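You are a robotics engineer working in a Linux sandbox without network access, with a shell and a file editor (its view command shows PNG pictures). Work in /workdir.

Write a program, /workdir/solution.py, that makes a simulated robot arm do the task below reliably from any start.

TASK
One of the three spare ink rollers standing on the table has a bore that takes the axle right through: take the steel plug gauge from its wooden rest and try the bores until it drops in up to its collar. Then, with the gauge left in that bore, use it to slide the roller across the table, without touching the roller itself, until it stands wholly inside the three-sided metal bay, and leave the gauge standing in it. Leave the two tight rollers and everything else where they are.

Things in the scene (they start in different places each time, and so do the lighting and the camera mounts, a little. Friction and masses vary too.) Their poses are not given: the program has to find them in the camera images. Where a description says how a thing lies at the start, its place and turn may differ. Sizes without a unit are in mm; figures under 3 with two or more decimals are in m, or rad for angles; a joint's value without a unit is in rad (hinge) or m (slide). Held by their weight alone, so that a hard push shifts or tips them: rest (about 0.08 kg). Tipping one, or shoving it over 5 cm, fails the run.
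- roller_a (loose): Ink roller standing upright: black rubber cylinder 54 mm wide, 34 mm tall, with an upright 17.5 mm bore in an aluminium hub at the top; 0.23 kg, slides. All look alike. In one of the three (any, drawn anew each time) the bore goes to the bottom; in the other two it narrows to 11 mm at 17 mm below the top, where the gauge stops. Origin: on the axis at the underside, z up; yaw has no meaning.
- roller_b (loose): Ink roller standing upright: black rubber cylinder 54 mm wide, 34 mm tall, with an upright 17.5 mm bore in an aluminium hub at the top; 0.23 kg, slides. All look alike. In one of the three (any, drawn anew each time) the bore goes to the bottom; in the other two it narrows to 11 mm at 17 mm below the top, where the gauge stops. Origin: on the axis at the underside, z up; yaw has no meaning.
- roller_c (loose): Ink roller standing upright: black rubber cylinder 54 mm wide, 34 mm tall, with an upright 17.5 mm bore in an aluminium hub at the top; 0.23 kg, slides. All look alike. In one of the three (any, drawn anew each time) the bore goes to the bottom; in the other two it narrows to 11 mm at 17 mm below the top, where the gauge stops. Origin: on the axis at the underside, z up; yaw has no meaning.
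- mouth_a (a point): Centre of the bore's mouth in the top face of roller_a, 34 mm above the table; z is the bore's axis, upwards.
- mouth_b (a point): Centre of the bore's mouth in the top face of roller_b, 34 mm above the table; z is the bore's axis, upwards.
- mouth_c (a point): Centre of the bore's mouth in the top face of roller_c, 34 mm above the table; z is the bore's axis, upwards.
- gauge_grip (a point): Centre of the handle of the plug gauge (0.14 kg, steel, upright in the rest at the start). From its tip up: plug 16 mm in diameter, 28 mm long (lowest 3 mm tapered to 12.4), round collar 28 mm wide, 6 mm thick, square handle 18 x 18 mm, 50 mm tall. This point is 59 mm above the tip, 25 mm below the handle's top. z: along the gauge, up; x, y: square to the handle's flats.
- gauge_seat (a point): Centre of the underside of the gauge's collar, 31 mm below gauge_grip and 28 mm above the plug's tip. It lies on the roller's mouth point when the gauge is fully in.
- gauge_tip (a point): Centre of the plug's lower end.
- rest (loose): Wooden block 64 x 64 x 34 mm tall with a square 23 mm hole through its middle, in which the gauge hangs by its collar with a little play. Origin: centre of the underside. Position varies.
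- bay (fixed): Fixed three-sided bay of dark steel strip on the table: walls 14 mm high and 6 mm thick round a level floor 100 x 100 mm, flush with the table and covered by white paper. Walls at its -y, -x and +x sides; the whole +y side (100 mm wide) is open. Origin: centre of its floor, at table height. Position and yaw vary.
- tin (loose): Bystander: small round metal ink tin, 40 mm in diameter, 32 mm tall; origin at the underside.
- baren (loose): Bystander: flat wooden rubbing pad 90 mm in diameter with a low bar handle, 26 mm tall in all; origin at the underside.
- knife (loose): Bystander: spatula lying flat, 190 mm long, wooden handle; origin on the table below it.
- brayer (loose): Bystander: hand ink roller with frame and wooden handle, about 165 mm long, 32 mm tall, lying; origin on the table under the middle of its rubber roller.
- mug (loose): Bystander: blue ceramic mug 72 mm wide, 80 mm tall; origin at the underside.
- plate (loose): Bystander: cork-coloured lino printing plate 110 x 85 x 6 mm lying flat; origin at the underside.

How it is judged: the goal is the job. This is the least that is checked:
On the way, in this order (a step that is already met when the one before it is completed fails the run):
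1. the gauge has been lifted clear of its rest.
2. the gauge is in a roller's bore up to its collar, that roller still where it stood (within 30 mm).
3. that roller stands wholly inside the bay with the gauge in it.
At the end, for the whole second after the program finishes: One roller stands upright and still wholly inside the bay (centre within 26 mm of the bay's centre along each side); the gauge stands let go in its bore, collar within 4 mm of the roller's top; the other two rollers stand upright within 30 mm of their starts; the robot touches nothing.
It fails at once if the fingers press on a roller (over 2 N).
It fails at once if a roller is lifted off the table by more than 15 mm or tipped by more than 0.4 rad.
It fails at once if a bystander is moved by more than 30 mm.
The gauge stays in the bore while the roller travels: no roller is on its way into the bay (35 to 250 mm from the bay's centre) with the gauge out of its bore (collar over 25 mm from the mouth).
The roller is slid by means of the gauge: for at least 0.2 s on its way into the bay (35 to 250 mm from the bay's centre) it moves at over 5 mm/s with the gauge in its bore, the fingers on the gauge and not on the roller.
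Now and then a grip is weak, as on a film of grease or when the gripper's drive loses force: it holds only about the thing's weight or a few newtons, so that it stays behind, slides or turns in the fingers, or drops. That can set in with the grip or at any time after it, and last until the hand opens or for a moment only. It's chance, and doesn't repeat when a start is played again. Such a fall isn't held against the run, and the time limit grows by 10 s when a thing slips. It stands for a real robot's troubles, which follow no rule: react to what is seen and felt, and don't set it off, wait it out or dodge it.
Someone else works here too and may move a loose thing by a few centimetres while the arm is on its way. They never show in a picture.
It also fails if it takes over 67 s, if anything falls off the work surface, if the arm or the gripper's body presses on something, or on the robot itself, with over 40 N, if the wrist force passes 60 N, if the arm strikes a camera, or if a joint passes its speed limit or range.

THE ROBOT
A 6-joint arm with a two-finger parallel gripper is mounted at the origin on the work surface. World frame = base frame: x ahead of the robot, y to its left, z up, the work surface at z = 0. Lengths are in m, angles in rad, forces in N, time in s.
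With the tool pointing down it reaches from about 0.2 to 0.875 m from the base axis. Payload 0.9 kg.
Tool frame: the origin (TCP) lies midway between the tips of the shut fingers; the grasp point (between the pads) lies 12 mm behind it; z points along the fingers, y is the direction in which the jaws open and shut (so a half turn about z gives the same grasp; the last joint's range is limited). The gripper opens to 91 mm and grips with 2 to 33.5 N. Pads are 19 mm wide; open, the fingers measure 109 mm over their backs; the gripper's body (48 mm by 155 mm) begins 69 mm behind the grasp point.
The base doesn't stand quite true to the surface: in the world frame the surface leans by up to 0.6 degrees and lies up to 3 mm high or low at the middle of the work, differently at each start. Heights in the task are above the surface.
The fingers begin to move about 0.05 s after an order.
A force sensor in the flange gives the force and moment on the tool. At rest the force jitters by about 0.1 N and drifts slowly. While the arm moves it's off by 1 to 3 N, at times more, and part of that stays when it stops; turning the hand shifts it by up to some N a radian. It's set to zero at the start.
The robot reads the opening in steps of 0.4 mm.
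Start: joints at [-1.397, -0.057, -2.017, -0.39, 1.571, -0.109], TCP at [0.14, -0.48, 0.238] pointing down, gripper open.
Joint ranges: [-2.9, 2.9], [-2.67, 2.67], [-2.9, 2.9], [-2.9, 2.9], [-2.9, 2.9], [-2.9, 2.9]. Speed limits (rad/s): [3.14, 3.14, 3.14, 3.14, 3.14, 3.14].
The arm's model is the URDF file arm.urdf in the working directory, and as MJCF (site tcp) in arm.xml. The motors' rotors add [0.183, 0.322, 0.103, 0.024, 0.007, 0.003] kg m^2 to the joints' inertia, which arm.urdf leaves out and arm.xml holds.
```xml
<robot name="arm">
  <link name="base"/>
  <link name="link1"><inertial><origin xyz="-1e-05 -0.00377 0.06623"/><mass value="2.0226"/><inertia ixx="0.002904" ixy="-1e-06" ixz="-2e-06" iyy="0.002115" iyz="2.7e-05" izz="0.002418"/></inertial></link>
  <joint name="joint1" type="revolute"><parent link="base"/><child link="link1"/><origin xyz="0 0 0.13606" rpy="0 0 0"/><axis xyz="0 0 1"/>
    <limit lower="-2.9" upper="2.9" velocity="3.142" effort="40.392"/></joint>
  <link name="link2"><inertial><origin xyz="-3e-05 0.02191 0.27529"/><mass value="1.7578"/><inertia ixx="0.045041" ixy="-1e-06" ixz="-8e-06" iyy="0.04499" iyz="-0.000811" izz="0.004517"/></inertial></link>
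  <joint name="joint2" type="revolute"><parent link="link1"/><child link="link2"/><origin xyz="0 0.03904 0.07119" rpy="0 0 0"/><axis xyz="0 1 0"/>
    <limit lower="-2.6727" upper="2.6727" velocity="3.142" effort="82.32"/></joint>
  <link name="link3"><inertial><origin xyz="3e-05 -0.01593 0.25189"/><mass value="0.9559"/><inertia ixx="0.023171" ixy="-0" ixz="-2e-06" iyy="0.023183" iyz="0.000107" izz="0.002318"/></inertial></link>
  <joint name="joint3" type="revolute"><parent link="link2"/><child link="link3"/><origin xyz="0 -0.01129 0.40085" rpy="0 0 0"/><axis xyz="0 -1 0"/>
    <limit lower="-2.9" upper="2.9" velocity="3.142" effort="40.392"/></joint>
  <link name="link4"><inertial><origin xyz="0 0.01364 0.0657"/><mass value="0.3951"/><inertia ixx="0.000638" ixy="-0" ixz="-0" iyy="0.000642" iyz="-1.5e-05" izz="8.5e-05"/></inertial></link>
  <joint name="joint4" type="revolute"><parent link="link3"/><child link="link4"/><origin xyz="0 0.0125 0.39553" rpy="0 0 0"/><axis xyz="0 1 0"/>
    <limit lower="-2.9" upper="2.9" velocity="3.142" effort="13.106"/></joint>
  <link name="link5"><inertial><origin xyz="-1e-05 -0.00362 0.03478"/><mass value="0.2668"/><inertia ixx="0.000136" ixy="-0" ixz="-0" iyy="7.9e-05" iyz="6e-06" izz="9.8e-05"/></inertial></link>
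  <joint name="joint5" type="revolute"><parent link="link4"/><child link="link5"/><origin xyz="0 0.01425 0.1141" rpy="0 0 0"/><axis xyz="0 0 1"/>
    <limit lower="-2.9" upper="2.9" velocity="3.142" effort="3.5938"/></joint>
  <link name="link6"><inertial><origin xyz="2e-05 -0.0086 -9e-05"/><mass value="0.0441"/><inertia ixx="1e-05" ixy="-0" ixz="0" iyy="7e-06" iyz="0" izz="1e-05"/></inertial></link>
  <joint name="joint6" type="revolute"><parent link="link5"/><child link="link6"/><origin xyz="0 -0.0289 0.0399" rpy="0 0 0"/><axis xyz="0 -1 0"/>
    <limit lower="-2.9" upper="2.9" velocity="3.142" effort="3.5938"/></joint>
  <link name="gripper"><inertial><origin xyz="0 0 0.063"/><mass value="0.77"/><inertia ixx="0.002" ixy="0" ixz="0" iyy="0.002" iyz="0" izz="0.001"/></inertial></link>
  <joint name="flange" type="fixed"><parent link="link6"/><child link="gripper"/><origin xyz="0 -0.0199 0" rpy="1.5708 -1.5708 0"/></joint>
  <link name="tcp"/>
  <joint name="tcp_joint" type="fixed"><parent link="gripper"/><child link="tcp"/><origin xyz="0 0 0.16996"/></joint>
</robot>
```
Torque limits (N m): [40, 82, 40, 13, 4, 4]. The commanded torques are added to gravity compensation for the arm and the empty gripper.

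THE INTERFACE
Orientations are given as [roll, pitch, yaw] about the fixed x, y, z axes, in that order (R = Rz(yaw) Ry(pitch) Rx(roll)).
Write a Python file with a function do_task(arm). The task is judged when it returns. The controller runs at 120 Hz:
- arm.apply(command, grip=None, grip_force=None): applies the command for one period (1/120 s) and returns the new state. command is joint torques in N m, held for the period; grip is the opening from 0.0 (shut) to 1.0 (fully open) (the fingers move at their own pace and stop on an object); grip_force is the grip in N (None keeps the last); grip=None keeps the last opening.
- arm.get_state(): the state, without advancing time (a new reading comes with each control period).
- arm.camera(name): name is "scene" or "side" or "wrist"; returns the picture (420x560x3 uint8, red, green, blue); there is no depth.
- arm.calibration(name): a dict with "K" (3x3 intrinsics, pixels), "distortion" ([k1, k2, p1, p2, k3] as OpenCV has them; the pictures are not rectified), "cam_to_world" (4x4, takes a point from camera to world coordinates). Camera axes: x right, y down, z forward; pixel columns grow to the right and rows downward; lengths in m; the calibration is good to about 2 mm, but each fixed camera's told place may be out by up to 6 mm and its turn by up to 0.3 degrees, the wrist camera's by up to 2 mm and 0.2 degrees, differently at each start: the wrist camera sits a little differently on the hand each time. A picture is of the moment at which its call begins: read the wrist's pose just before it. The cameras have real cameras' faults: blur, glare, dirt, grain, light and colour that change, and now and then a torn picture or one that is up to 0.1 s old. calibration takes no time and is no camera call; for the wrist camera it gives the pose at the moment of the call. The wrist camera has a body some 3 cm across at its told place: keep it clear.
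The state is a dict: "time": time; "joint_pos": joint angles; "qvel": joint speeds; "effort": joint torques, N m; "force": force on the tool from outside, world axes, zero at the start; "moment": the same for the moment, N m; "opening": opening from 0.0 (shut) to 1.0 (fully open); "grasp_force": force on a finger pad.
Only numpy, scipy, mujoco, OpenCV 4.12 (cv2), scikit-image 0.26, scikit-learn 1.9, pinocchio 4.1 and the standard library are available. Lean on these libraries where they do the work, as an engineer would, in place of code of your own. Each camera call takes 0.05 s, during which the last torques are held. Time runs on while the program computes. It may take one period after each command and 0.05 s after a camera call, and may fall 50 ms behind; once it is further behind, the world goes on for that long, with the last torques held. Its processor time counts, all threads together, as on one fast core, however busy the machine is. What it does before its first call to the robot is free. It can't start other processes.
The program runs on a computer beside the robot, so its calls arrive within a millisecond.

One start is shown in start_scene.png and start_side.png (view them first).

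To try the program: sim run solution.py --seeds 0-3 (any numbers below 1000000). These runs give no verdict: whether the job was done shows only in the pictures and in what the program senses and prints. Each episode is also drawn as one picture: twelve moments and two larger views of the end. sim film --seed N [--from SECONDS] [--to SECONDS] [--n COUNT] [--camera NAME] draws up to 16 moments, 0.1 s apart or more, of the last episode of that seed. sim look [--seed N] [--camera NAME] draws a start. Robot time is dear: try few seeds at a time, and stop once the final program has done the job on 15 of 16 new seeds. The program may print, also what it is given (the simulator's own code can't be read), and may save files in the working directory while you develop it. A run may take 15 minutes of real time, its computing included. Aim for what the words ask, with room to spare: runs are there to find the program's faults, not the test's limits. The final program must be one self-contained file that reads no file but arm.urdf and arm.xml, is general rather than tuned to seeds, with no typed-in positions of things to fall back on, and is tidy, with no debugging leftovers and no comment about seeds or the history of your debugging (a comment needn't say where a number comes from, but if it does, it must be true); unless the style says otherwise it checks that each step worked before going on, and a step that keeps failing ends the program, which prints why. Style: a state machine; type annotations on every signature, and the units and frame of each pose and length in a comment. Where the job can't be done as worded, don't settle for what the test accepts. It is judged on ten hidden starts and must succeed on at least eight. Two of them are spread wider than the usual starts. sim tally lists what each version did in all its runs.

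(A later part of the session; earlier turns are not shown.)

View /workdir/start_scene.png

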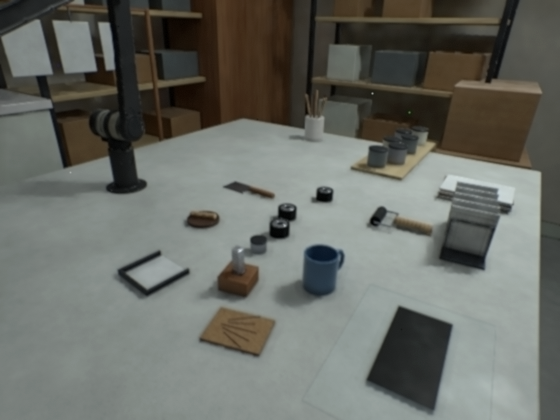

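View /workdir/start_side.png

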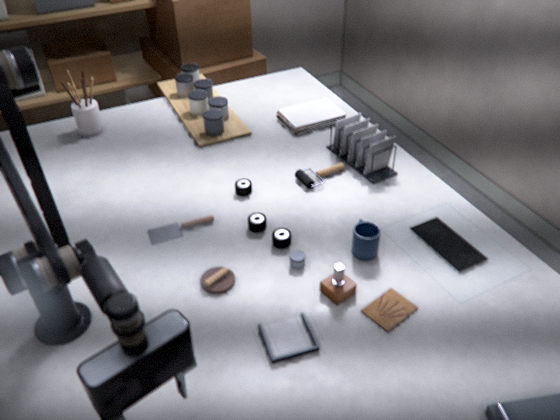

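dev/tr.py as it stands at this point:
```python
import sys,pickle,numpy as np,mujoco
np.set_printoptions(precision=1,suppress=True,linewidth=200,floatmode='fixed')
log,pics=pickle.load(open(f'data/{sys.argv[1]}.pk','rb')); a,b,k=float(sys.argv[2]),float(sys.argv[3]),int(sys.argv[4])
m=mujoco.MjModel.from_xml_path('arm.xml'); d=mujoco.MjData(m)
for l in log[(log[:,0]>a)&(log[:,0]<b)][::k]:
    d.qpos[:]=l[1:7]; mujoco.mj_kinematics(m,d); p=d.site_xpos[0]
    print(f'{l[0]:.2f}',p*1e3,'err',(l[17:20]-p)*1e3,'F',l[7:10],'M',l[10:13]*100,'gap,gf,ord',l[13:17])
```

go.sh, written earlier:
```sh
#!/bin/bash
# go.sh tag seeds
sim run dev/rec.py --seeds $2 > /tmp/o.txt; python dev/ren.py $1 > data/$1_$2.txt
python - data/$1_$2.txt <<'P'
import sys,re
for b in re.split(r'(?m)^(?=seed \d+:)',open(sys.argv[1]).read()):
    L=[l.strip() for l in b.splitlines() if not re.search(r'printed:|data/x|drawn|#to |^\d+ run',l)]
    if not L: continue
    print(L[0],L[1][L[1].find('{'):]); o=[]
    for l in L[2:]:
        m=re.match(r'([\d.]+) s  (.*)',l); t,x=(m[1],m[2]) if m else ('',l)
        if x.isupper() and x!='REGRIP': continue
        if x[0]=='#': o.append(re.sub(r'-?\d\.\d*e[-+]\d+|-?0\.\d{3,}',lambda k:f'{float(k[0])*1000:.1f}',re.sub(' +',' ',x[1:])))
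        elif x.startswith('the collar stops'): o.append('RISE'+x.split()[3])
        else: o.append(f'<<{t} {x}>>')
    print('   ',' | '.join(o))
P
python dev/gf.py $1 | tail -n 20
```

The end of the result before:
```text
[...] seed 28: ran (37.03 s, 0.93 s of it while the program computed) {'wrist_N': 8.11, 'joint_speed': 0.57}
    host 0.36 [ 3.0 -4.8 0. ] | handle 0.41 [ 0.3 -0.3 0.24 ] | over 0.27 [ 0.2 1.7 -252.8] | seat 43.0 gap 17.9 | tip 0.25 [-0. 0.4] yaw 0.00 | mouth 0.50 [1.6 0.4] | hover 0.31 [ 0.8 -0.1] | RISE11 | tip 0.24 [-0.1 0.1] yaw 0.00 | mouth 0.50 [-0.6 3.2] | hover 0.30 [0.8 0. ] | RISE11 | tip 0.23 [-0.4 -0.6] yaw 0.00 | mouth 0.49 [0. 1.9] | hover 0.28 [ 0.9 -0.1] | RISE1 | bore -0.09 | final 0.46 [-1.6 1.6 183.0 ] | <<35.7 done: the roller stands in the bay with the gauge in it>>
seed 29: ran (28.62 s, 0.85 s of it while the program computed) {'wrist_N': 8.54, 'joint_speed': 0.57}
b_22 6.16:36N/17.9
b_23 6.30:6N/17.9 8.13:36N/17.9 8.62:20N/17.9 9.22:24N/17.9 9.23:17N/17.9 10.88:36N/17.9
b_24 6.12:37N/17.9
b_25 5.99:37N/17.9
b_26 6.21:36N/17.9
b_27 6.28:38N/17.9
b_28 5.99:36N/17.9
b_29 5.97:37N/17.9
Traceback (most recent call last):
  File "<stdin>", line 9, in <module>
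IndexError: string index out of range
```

```bash
cd /workdir; sed -i "s/if x.isupper() and/if not x or x.isupper() and/" dev/go.sh; grep -A45 "seed 29: ran" data/b_22-29.txt | grep -E "done|STOP|grip|final"; python dev/tr.py b_23 5.9 11.2 5 | cut -c1-30,50-160
```

```text
     27.3 s  #final 0.31 [-0.0029  0.0016 -0.2234]
     27.3 s  done: the roller stands in the bay with the gauge in it
5.91 [627.4 -78.9  46.3] err [-5.6  2.3  0.5] M [ 0.5 -1.0 13.0] gap,gf,ord [17.9  2.0  0.0  2.0]
5.95 [627.5 -78.8  45.0] err [-6.6  2.7  0.6] M [-0.0 -3.0 12.9] gap,gf,ord [17.9  2.0  0.0  2.0]
5.99 [627.5 -78.8  43.7] err [-5.5  2.5  0.8] M [ 0.5 -2.3 13.0] gap,gf,ord [17.9  2.1  0.0  2.0]
6.03 [628.4 -78.4  43.5] err [-6.1  2.4  4.7] M [ 1.9  5.4 13.7] gap,gf,ord [17.9  3.8  0.0  2.0]
6.08 [628.5 -78.3  43.4] err [-5.8  2.6  5.9] M [ 1.5  0.3 13.4] gap,gf,ord [17.9  4.6  0.0  2.0]
6.12 [628.5 -78.3  43.4] err [-5.7  2.3  7.4] M [ 0.6 -2.9 13.6] gap,gf,ord [17.9  5.3  0.0  2.0]
6.16 [628.5 -78.3  43.3] err [-5.5  2.1  8.5] M [-3.4 -6.2 13.6] gap,gf,ord [17.9  5.9  0.0  2.0]
6.20 [628.5 -78.3  43.3] err [-5.4  2.1  8.5] M [ -3.0 -10.6  14.5] gap,gf,ord [17.9  9.6  0.0 33.0]
6.24 [627.6 -78.6  43.6] err [-4.6  1.8  1.5] M [ -9.3 -17.9  11.8] gap,gf,ord [17.9  4.9  0.0 33.0]
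6.28 [626.4 -78.7  43.8] err [-6.3  2.9  0.1] M [ 2.5  1.4 12.2] gap,gf,ord [17.9  5.3  0.0 33.0]
6.33 [626.4 -78.8  43.8] err [-5.5  2.4 -0.5] M [ 1.3  1.7 12.8] gap,gf,ord [17.9  5.7  0.0 33.0]
6.37 [626.6 -78.8  43.9] err [-5.0  2.3 -0.5] M [ 0.7  0.8 11.9] gap,gf,ord [17.9  5.7  0.0 33.0]
6.41 [626.7 -78.9  43.9] err [-5.3  2.2 -0.4] M [ 0.7 -2.5 12.4] gap,gf,ord [17.9  5.8  0.0 33.0]
6.45 [626.9 -78.9  43.9] err [-6.2  2.8  0.4] M [ 2.1  7.2 13.6] gap,gf,ord [17.9  5.8  0.0 33.0]
6.49 [627.8 -79.0  43.5] err [-7.4  2.7  5.2] M [ 6.6 20.8 12.2] gap,gf,ord [17.9  8.5  0.0 33.0]
6.53 [628.7 -78.5  43.4] err [-6.2  2.5  5.7] M [ 1.5  6.4 13.4] gap,gf,ord [17.9  6.2  0.0 33.0]
6.58 [628.7 -78.5  43.4] err [-5.5  2.4  7.2] M [-0.7 -2.2 12.8] gap,gf,ord [17.9  6.6  0.0 33.0]
6.62 [628.7 -78.5  43.3] err [-5.5  2.5  8.5] M [-3.9 -5.3 12.4] gap,gf,ord [17.9  6.7  0.0 33.0]
6.66 [628.7 -78.5  43.3] err [-5.7  2.5  8.5] M [ 0.3 -4.7 12.3] gap,gf,ord [17.9  6.8  0.0  2.0]
6.70 [628.6 -78.5  43.3] err [-4.8  2.3  8.0] M [ -1.0 -12.8  13.1] gap,gf,ord [17.9  6.0  0.0  2.0]
6.74 [628.6 -78.5  43.3] err [-4.6  2.1  7.6] M [ -4.0 -16.2  12.0] gap,gf,ord [17.9  5.8  0.0  2.0]
6.78 [628.6 -78.5  43.2] err [-6.2  2.0 11.3] M [ 1.6  8.6 14.3] gap,gf,ord [17.9  7.4  0.0  2.0]
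6.83 [628.0 -78.8  43.4] err [-4.7  1.5  4.4] M [-16.2 -26.9  14.8] gap,gf,ord [17.9  3.9  0.0 33.0]
6.87 [626.4 -79.2  43.6] err [-5.7  2.9  0.2] M [-2.2 -7.2 13.5] gap,gf,ord [17.9  3.2  0.0 33.0]
6.91 [626.3 -79.3  43.6] err [-5.3  2.6  1.2] M [-1.6 -9.9 13.2] gap,gf,ord [17.9  5.2  0.0 33.0]
6.95 [626.5 -79.3  43.7] err [-5.5  2.3  0.3] M [ 1.0  2.2 12.9] gap,gf,ord [17.9  5.4  0.0 33.0]
6.99 [626.5 -79.3  43.7] err [-5.4  2.8  0.2] M [ 2.3 -1.0 12.7] gap,gf,ord [17.9  5.7  0.0 33.0]
7.03 [626.5 -79.4  43.7] err [-5.5  2.3 -0.2] M [-0.4  0.1 13.1] gap,gf,ord [17.9  5.7  0.0 33.0]
7.08 [626.6 -79.4  44.0] err [-5.9  2.3 -0.7] M [ 0.9  0.7 13.4] gap,gf,ord [17.9  5.6  0.0 33.0]
7.12 [626.7 -79.4  44.1] err [-5.6  2.4 -0.4] M [ 1.0  0.4 13.4] gap,gf,ord [17.9  5.7  0.0 33.0]
7.16 [627.0 -79.5  44.3] err [6  2.2 -0.6] M [ 0.1  1.1 12.4] gap,gf,ord [17.9  5.8 26.0 33.0]
7.20 [627.3 -79.5  44.5] err [3  2.4 -0.5] M [-1.3 -2.0 12.2] gap,gf,ord [19.7  0.0 26.0 33.0]
7.24 [627.3 -79.6  44.5] err [3  2.5 -0.1] M [-1.0 -3.1 12.2] gap,gf,ord [23.1  0.0 26.0 33.0]
7.28 [627.2 -79.8  44.5] err [1  2.2 -0.3] M [ 0.3 -1.2 12.5] gap,gf,ord [24.9  0.0 26.0 33.0]
7.33 [627.2 -80.1  44.5] err [0  1.9 -0.1] M [-0.5 -2.1 12.8] gap,gf,ord [25.7  0.0 26.0 33.0]
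7.37 [627.2 -80.5  44.5] err [1  2.6 -0.4] M [ 0.7 -2.2 11.5] gap,gf,ord [25.7  0.0 26.0 33.0]
7.41 [627.1 -80.8  44.6] err [2  2.2 -0.4] M [-1.1 -2.1 13.7] gap,gf,ord [26.1  0.0 26.0 33.0]
7.45 [627.1 -80.7  44.6] err [4  2.6 -0.8] M [-0.7 -2.7 12.0] gap,gf,ord [26.1  0.0 26.0 33.0]
7.49 [627.2 -80.5  44.6] err [1  2.5 -0.5] M [ 0.2 -1.9 13.2] gap,gf,ord [26.1  0.0  0.0 33.0]
7.53 [627.3 -80.5  44.6] err [0  2.5 -0.3] M [-0.8 -3.6 12.4] gap,gf,ord [25.3  0.0  0.0 33.0]
7.58 [627.3 -80.5  44.6] err [2  2.2 -0.4] M [-0.6 -1.9 14.7] gap,gf,ord [22.0  0.0  0.0 33.0]
7.62 [627.4 -80.2  44.7] err [-2.9  2.2 -1.4] M [ -5.8 -20.0  12.7] gap,gf,ord [17.9 33.0  0.0 33.0]
7.66 [627.4 -80.2  44.6] err [4  2.4 -1.3] M [-1.6 -9.3 12.5] gap,gf,ord [17.9 33.0  0.0 33.0]
7.70 [627.4 -80.2  44.6] err [9  2.5 -0.6] M [-0.8 -5.1 12.5] gap,gf,ord [17.9  2.0  0.0  2.0]
7.74 [627.4 -80.2  44.6] err [3  2.3 -0.4] M [ 0.9  0.5 11.9] gap,gf,ord [17.9  2.0  0.0  2.0]
7.78 [627.4 -80.2  44.6] err [-5.5  2.6 -0.7] M [ 0.8  4.5 13.1] gap,gf,ord [17.9  2.0  0.0  2.0]
7.83 [628.0 -80.3  44.6] err [-6.2  2.4  3.0] M [ 2.4 14.8 12.7] gap,gf,ord [17.9  2.0  0.0  2.0]
7.87 [628.3 -80.3  44.0] err [-6.0  2.2  3.5] M [-0.5 -3.4 15.6] gap,gf,ord [17.9  2.0  0.0  2.0]
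7.91 [628.3 -80.4  43.4] err [-8.1  3.1  7.6] M [ 8.8 39.6 12.6] gap,gf,ord [17.9  4.8  0.0  2.0]
7.95 [628.4 -80.4  43.4] err [-6.3  3.0  7.2] M [-0.2 14.8 12.0] gap,gf,ord [17.9  4.8  0.0  2.0]
7.99 [628.3 -80.4  43.4] err [-6.4  2.8  8.8] M [ 0.0 14.4 12.3] gap,gf,ord [17.9  4.9  0.0  2.0]
8.03 [628.4 -80.4  43.4] err [-5.6  2.6  8.4] M [-6.5  0.7 13.3] gap,gf,ord [17.9 36.1  0.0 33.0]
8.07 [627.6 -80.3  43.5] err [-4.0  2.3  0.8] M [ -3.3 -18.7  12.5] gap,gf,ord [17.9 36.0  0.0 33.0]
8.12 [626.6 -80.1  43.5] err [-5.5  2.6 -0.3] M [-0.7 -0.5 11.8] gap,gf,ord [17.9 35.9  0.0 33.0]
8.16 [626.7 -80.0  43.5] err [9  2.5  0.3] M [ 2.2  4.3 12.5] gap,gf,ord [17.9 35.9  0.0 33.0]
8.20 [626.8 -80.0  43.6] err [5  2.3 -0.9] M [-4.9 -2.8 12.8] gap,gf,ord [17.9 35.9  0.0 33.0]
8.24 [626.8 -80.0  43.6] err [5  2.5 -0.9] M [-0.3 -2.5 11.9] gap,gf,ord [17.9 35.9  0.0 33.0]
8.28 [626.9 -80.0  43.6] err [1  2.3 -1.6] M [-1.5 -6.2 12.2] gap,gf,ord [17.9 35.9  0.0 33.0]
8.32 [626.9 -80.0  43.7] err [5  2.7 -2.3] M [ 1.3 -0.1 11.7] gap,gf,ord [17.9 35.9  0.0 33.0]
8.37 [627.7 -80.0  45.0] err [-5.4  2.5 -2.7] M [ 0.7 -2.3 13.0] gap,gf,ord [17.9 35.9  0.0 33.0]
8.41 [628.6 -80.2  47.4] err [-5.1  2.0 -1.9] M [-2.6 -5.9 13.9] gap,gf,ord [17.9 35.9  0.0 33.0]
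8.45 [628.6 -80.2  50.5] err [-5.5  2.5 -2.5] M [-1.8 -2.3 10.8] gap,gf,ord [17.9 35.9  0.0 33.0]
8.49 [628.5 -80.1  55.0] err [-5.0  2.4 -3.0] M [-1.3 -2.6 11.7] gap,gf,ord [17.9 35.9  0.0 33.0]
8.53 [628.7 -80.1  60.6] err [-4.2  2.8 -1.6] M [-2.4 -4.2 13.4] gap,gf,ord [17.9 35.9  0.0 33.0]
8.57 [628.6 -80.0  66.8] err [-5.6  1.5 -2.6] M [-1.0 -3.7 12.7] gap,gf,ord [17.9 35.9  0.0 33.0]
8.62 [628.4 -79.9  73.2] err [-4.9  1.8 -2.5] M [-1.8 -2.9 14.0] gap,gf,ord [17.9 25.0  0.0 33.0]
8.66 [628.4 -79.8  78.9] err [-4.2  2.4  0.5] M [-1.4 -7.5 13.8] gap,gf,ord [17.9 14.3  0.0 33.0]
8.70 [628.1 -79.7  80.8] err [-5.8  2.5  0.1] M [ 1.3  2.0 11.8] gap,gf,ord [17.9 13.0  0.0 33.0]
8.74 [627.7 -79.5  80.2] err [-5.9  2.2 -2.4] M [ 0.2  0.7 11.6] gap,gf,ord [17.9 12.8  0.0 33.0]
8.78 [627.9 -79.6  79.8] err [-4.8  2.0 -1.7] M [-1.0 -3.9 13.4] gap,gf,ord [17.9 12.8  0.0 33.0]
8.82 [627.5 -79.7  78.4] err [-5.9  2.6 -1.7] M [-0.9 -2.8 12.1] gap,gf,ord [17.9 12.8  0.0 33.0]
8.87 [627.2 -79.5  76.1] err [3  3.2 -1.6] M [-0.2 -2.3 13.0] gap,gf,ord [17.9 12.8  0.0 33.0]
8.91 [627.2 -79.5  73.2] err [2  1.7 -0.4] M [ 0.9 -2.7 13.8] gap,gf,ord [17.9 12.8  0.0 33.0]
8.95 [627.2 -79.5  69.6] err [9  1.9  0.5] M [ 2.9 11.6 13.7] gap,gf,ord [17.9 12.7  0.0 33.0]
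8.99 [627.8 -79.3  66.1] err [-4.2  2.2  1.2] M [ 1.3 -2.1 13.7] gap,gf,ord [17.9 12.8  0.0 33.0]
9.03 [627.7 -79.3  62.2] err [-4.2  2.8  1.1] M [-1.0 -5.1 12.7] gap,gf,ord [17.9 12.8  0.0 33.0]
9.07 [627.3 -79.5  58.0] err [-4.5  2.5  0.7] M [-7.6 -6.1 13.9] gap,gf,ord [17.9 12.8  0.0 33.0]
9.12 [627.3 -79.6  54.0] err [-4.5  2.5  1.0] M [ 0.4 -2.2 14.1] gap,gf,ord [17.9 12.8  0.0 33.0]
9.16 [627.3 -79.5  49.8] err [-5.2  2.7  1.4] M [-3.6 -5.0 13.4] gap,gf,ord [17.9 12.8  0.0 33.0]
9.20 [627.2 -79.6  45.6] err [-5.0  2.4  1.7] M [-7.4 -8.3 12.8] gap,gf,ord [17.9 12.8  0.0 33.0]
9.24 [628.7 -78.7  43.6] err [-1.2  2.2  0.6] M [ -6.3 -26.4  13.5] gap,gf,ord [17.9  9.8  0.0 33.0]
9.28 [628.8 -78.5  43.4] err [-5.6  2.9  6.4] M [ 1.6  5.5 13.2] gap,gf,ord [17.9 13.8  0.0 33.0]
9.32 [628.8 -78.5  43.3] err [-5.7  2.2  7.8] M [-0.6 -3.6 12.9] gap,gf,ord [17.9 13.2  0.0 33.0]
9.37 [628.8 -78.5  43.3] err [-5.8  2.7  9.5] M [-6.7 -3.9 11.7] gap,gf,ord [17.9 13.4  0.0 33.0]
9.41 [628.7 -78.5  43.3] err [-5.4  2.3  7.2] M [ -4.9 -13.5  12.4] gap,gf,ord [17.9  5.5  0.0  2.0]
9.45 [628.7 -78.5  43.3] err [-4.8  2.5  7.6] M [ -2.4 -14.2  13.4] gap,gf,ord [17.9  5.8  0.0  2.0]
9.49 [628.7 -78.5  43.3] err [-5.2  2.3  7.8] M [ -2.9 -14.6  12.8] gap,gf,ord [17.9  5.9  0.0  2.0]
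9.53 [628.6 -78.5  43.3] err [-3.7  2.2  7.1] M [ -7.0 -34.5  13.9] gap,gf,ord [17.9 15.3  0.0 33.0]
9.57 [627.3 -78.4  43.5] err [-4.4  2.7  1.5] M [ -6.1 -18.7  14.5] gap,gf,ord [17.9 11.9  0.0 33.0]
9.62 [625.9 -78.4  43.7] err [-6.4  2.7 -1.6] M [ 2.0  6.8 13.2] gap,gf,ord [17.9 12.0  0.0 33.0]
9.66 [625.9 -78.6  43.8] err [-6.1  2.5 -1.4] M [ 1.5  3.2 12.8] gap,gf,ord [17.9 12.6  0.0 33.0]
9.70 [626.3 -78.7  44.0] err [-5.8  2.8 -1.7] M [ 1.7 -0.9 13.5] gap,gf,ord [17.9 12.7  0.0 33.0]
9.74 [626.5 -78.9  44.1] err [-5.8  2.6 -1.0] M [ 0.3 -2.2 13.2] gap,gf,ord [17.9 12.8  0.0 33.0]
9.78 [626.4 -79.0  44.1] err [-5.3  2.3 -1.3] M [ 0.1 -5.8 12.5] gap,gf,ord [17.9 12.8  0.0 33.0]
9.82 [626.6 -79.1  44.5] err [-5.4  2.3 -1.6] M [ 0.5 -2.0 13.0] gap,gf,ord [17.9 12.8  0.0 33.0]
9.87 [626.8 -79.2  44.7] err [-6.0  2.6 -0.7] M [ 1.9  5.8 13.4] gap,gf,ord [17.9 12.8 26.0 33.0]
9.91 [627.0 -79.3  44.8] err [-5.9  2.5 -1.2] M [-0.5 -2.6 14.1] gap,gf,ord [17.9 12.8 26.0 33.0]
9.95 [627.3 -79.4  45.1] err [-5.6  2.4 -0.3] M [-1.2 -4.5 13.9] gap,gf,ord [20.5  0.0 26.0 33.0]
9.99 [627.3 -79.4  45.1] err [-5.7  2.6 -0.7] M [-0.8 -2.7 13.1] gap,gf,ord [23.5  0.0 26.0 33.0]
10.03 [627.3 -79.6  45.1] err .4  2.5 -0.2] M [ 0.1 -3.0 13.2] gap,gf,ord [24.9  0.0 26.0 33.0]
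10.07 [627.2 -79.8  45.1] err .2  2.7 -0.8] M [-0.7 -1.9 12.3] gap,gf,ord [25.7  0.0 26.0 33.0]
10.12 [627.2 -80.0  45.1] err .2  2.6 -0.3] M [-0.6 -3.0 13.1] gap,gf,ord [25.7  0.0 26.0 33.0]
10.16 [627.2 -80.0  45.1] err .9  2.7 -0.9] M [ 0.1 -3.1 12.8] gap,gf,ord [26.1  0.0 26.0 33.0]
10.20 [627.2 -80.0  45.1] err .1  2.7 -0.1] M [ 1.3 -3.1 11.9] gap,gf,ord [26.1  0.0 26.0 33.0]
10.24 [627.2 -80.0  45.1] err .9  2.4  0.0] M [ 0.3 -3.7 11.6] gap,gf,ord [26.1  0.0  0.0 33.0]
10.28 [627.2 -80.0  45.1] err .2  2.5 -0.5] M [-0.5 -2.5 10.7] gap,gf,ord [24.9  0.0  0.0 33.0]
10.32 [627.2 -80.0  45.1] err .1  2.3 -0.3] M [-1.2 -3.2 12.1] gap,gf,ord [20.8  0.0  0.0 33.0]
10.37 [627.3 -79.8  45.1] err .9  2.1 -1.7] M [ -4.3 -18.5  12.0] gap,gf,ord [17.9 33.0  0.0 33.0]
10.41 [627.3 -79.8  45.1] err .3  2.8 -0.5] M [-1.5 -5.8 13.6] gap,gf,ord [17.9 33.0  0.0 33.0]
10.45 [627.3 -79.8  45.1] err .4  2.8 -0.8] M [ 0.1 -3.2 13.2] gap,gf,ord [17.9  2.0  0.0  2.0]
10.49 [627.3 -79.8  45.1] err .4  2.4 -0.8] M [-0.9 -1.9 11.9] gap,gf,ord [17.9  2.0  0.0  2.0]
10.53 [627.4 -79.8  45.1] err .9  2.6 -0.2] M [ 1.3  5.0 12.7] gap,gf,ord [17.9  2.0  0.0  2.0]
10.57 [628.1 -79.9  45.0] err [-5.9  2.9  3.8] M [ 3.0 14.2 12.8] gap,gf,ord [17.9  2.0  0.0  2.0]
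10.62 [628.3 -80.0  44.4] err [-4.9  2.8  3.4] M [ -2.5 -10.7  13.2] gap,gf,ord [17.9  2.0  0.0  2.0]
10.66 [628.2 -80.0  43.4] err [-6.1  2.8  7.1] M [ 3.2  9.0 12.2] gap,gf,ord [17.9  4.5  0.0  2.0]
10.70 [628.3 -80.0  43.4] err [-6.3  3.1  7.2] M [ 3.2 13.6 13.6] gap,gf,ord [17.9  5.0  0.0  2.0]
10.74 [628.3 -80.0  43.4] err [-7.0  2.5  8.8] M [-4.1 17.7 12.0] gap,gf,ord [17.9  5.1  0.0  2.0]
10.78 [628.3 -80.0  43.4] err [-6.3  2.9  7.9] M [-6.0  2.6 13.4] gap,gf,ord [17.9 36.3  0.0 33.0]
10.82 [627.5 -79.9  43.5] err [-4.9  3.0 -0.1] M [ -3.6 -17.9  12.6] gap,gf,ord [17.9 36.1  0.0 33.0]
10.87 [626.5 -79.9  43.6] err [-5.7  1.9 -1.4] M [ 1.7  2.4 12.7] gap,gf,ord [17.9 36.1  0.0 33.0]
10.91 [626.5 -79.9  43.6] err .8  2.3 -1.2] M [ 1.5  2.2 12.9] gap,gf,ord [17.9 36.1  0.0 33.0]
10.95 [626.6 -80.0  43.6] err .2  2.2 -2.2] M [-0.6 -2.0 12.4] gap,gf,ord [17.9 36.0  0.0 33.0]
10.99 [626.7 -79.9  43.6] err .8  2.3 -1.8] M [-1.2 -4.0 12.4] gap,gf,ord [17.9 36.0  0.0 33.0]
11.03 [626.7 -79.8  43.7] err .0  2.3 -1.8] M [-0.7 -3.3 12.5] gap,gf,ord [17.9 36.0  0.0 33.0]
11.07 [626.7 -79.8  43.7] err .5  2.5 -2.1] M [-0.0 -0.8 11.5] gap,gf,ord [17.9 36.0  0.0 33.0]
11.12 [627.2 -79.9  44.4] err .0  1.6 -3.1] M [ 0.2 -1.8 12.5] gap,gf,ord [17.9 36.0  0.0 33.0]
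11.16 [628.3 -80.2  46.6] err [-4.8  1.6 -2.4] M [-0.2 -5.5 12.7] gap,gf,ord [17.9 36.0  0.0 33.0]
```

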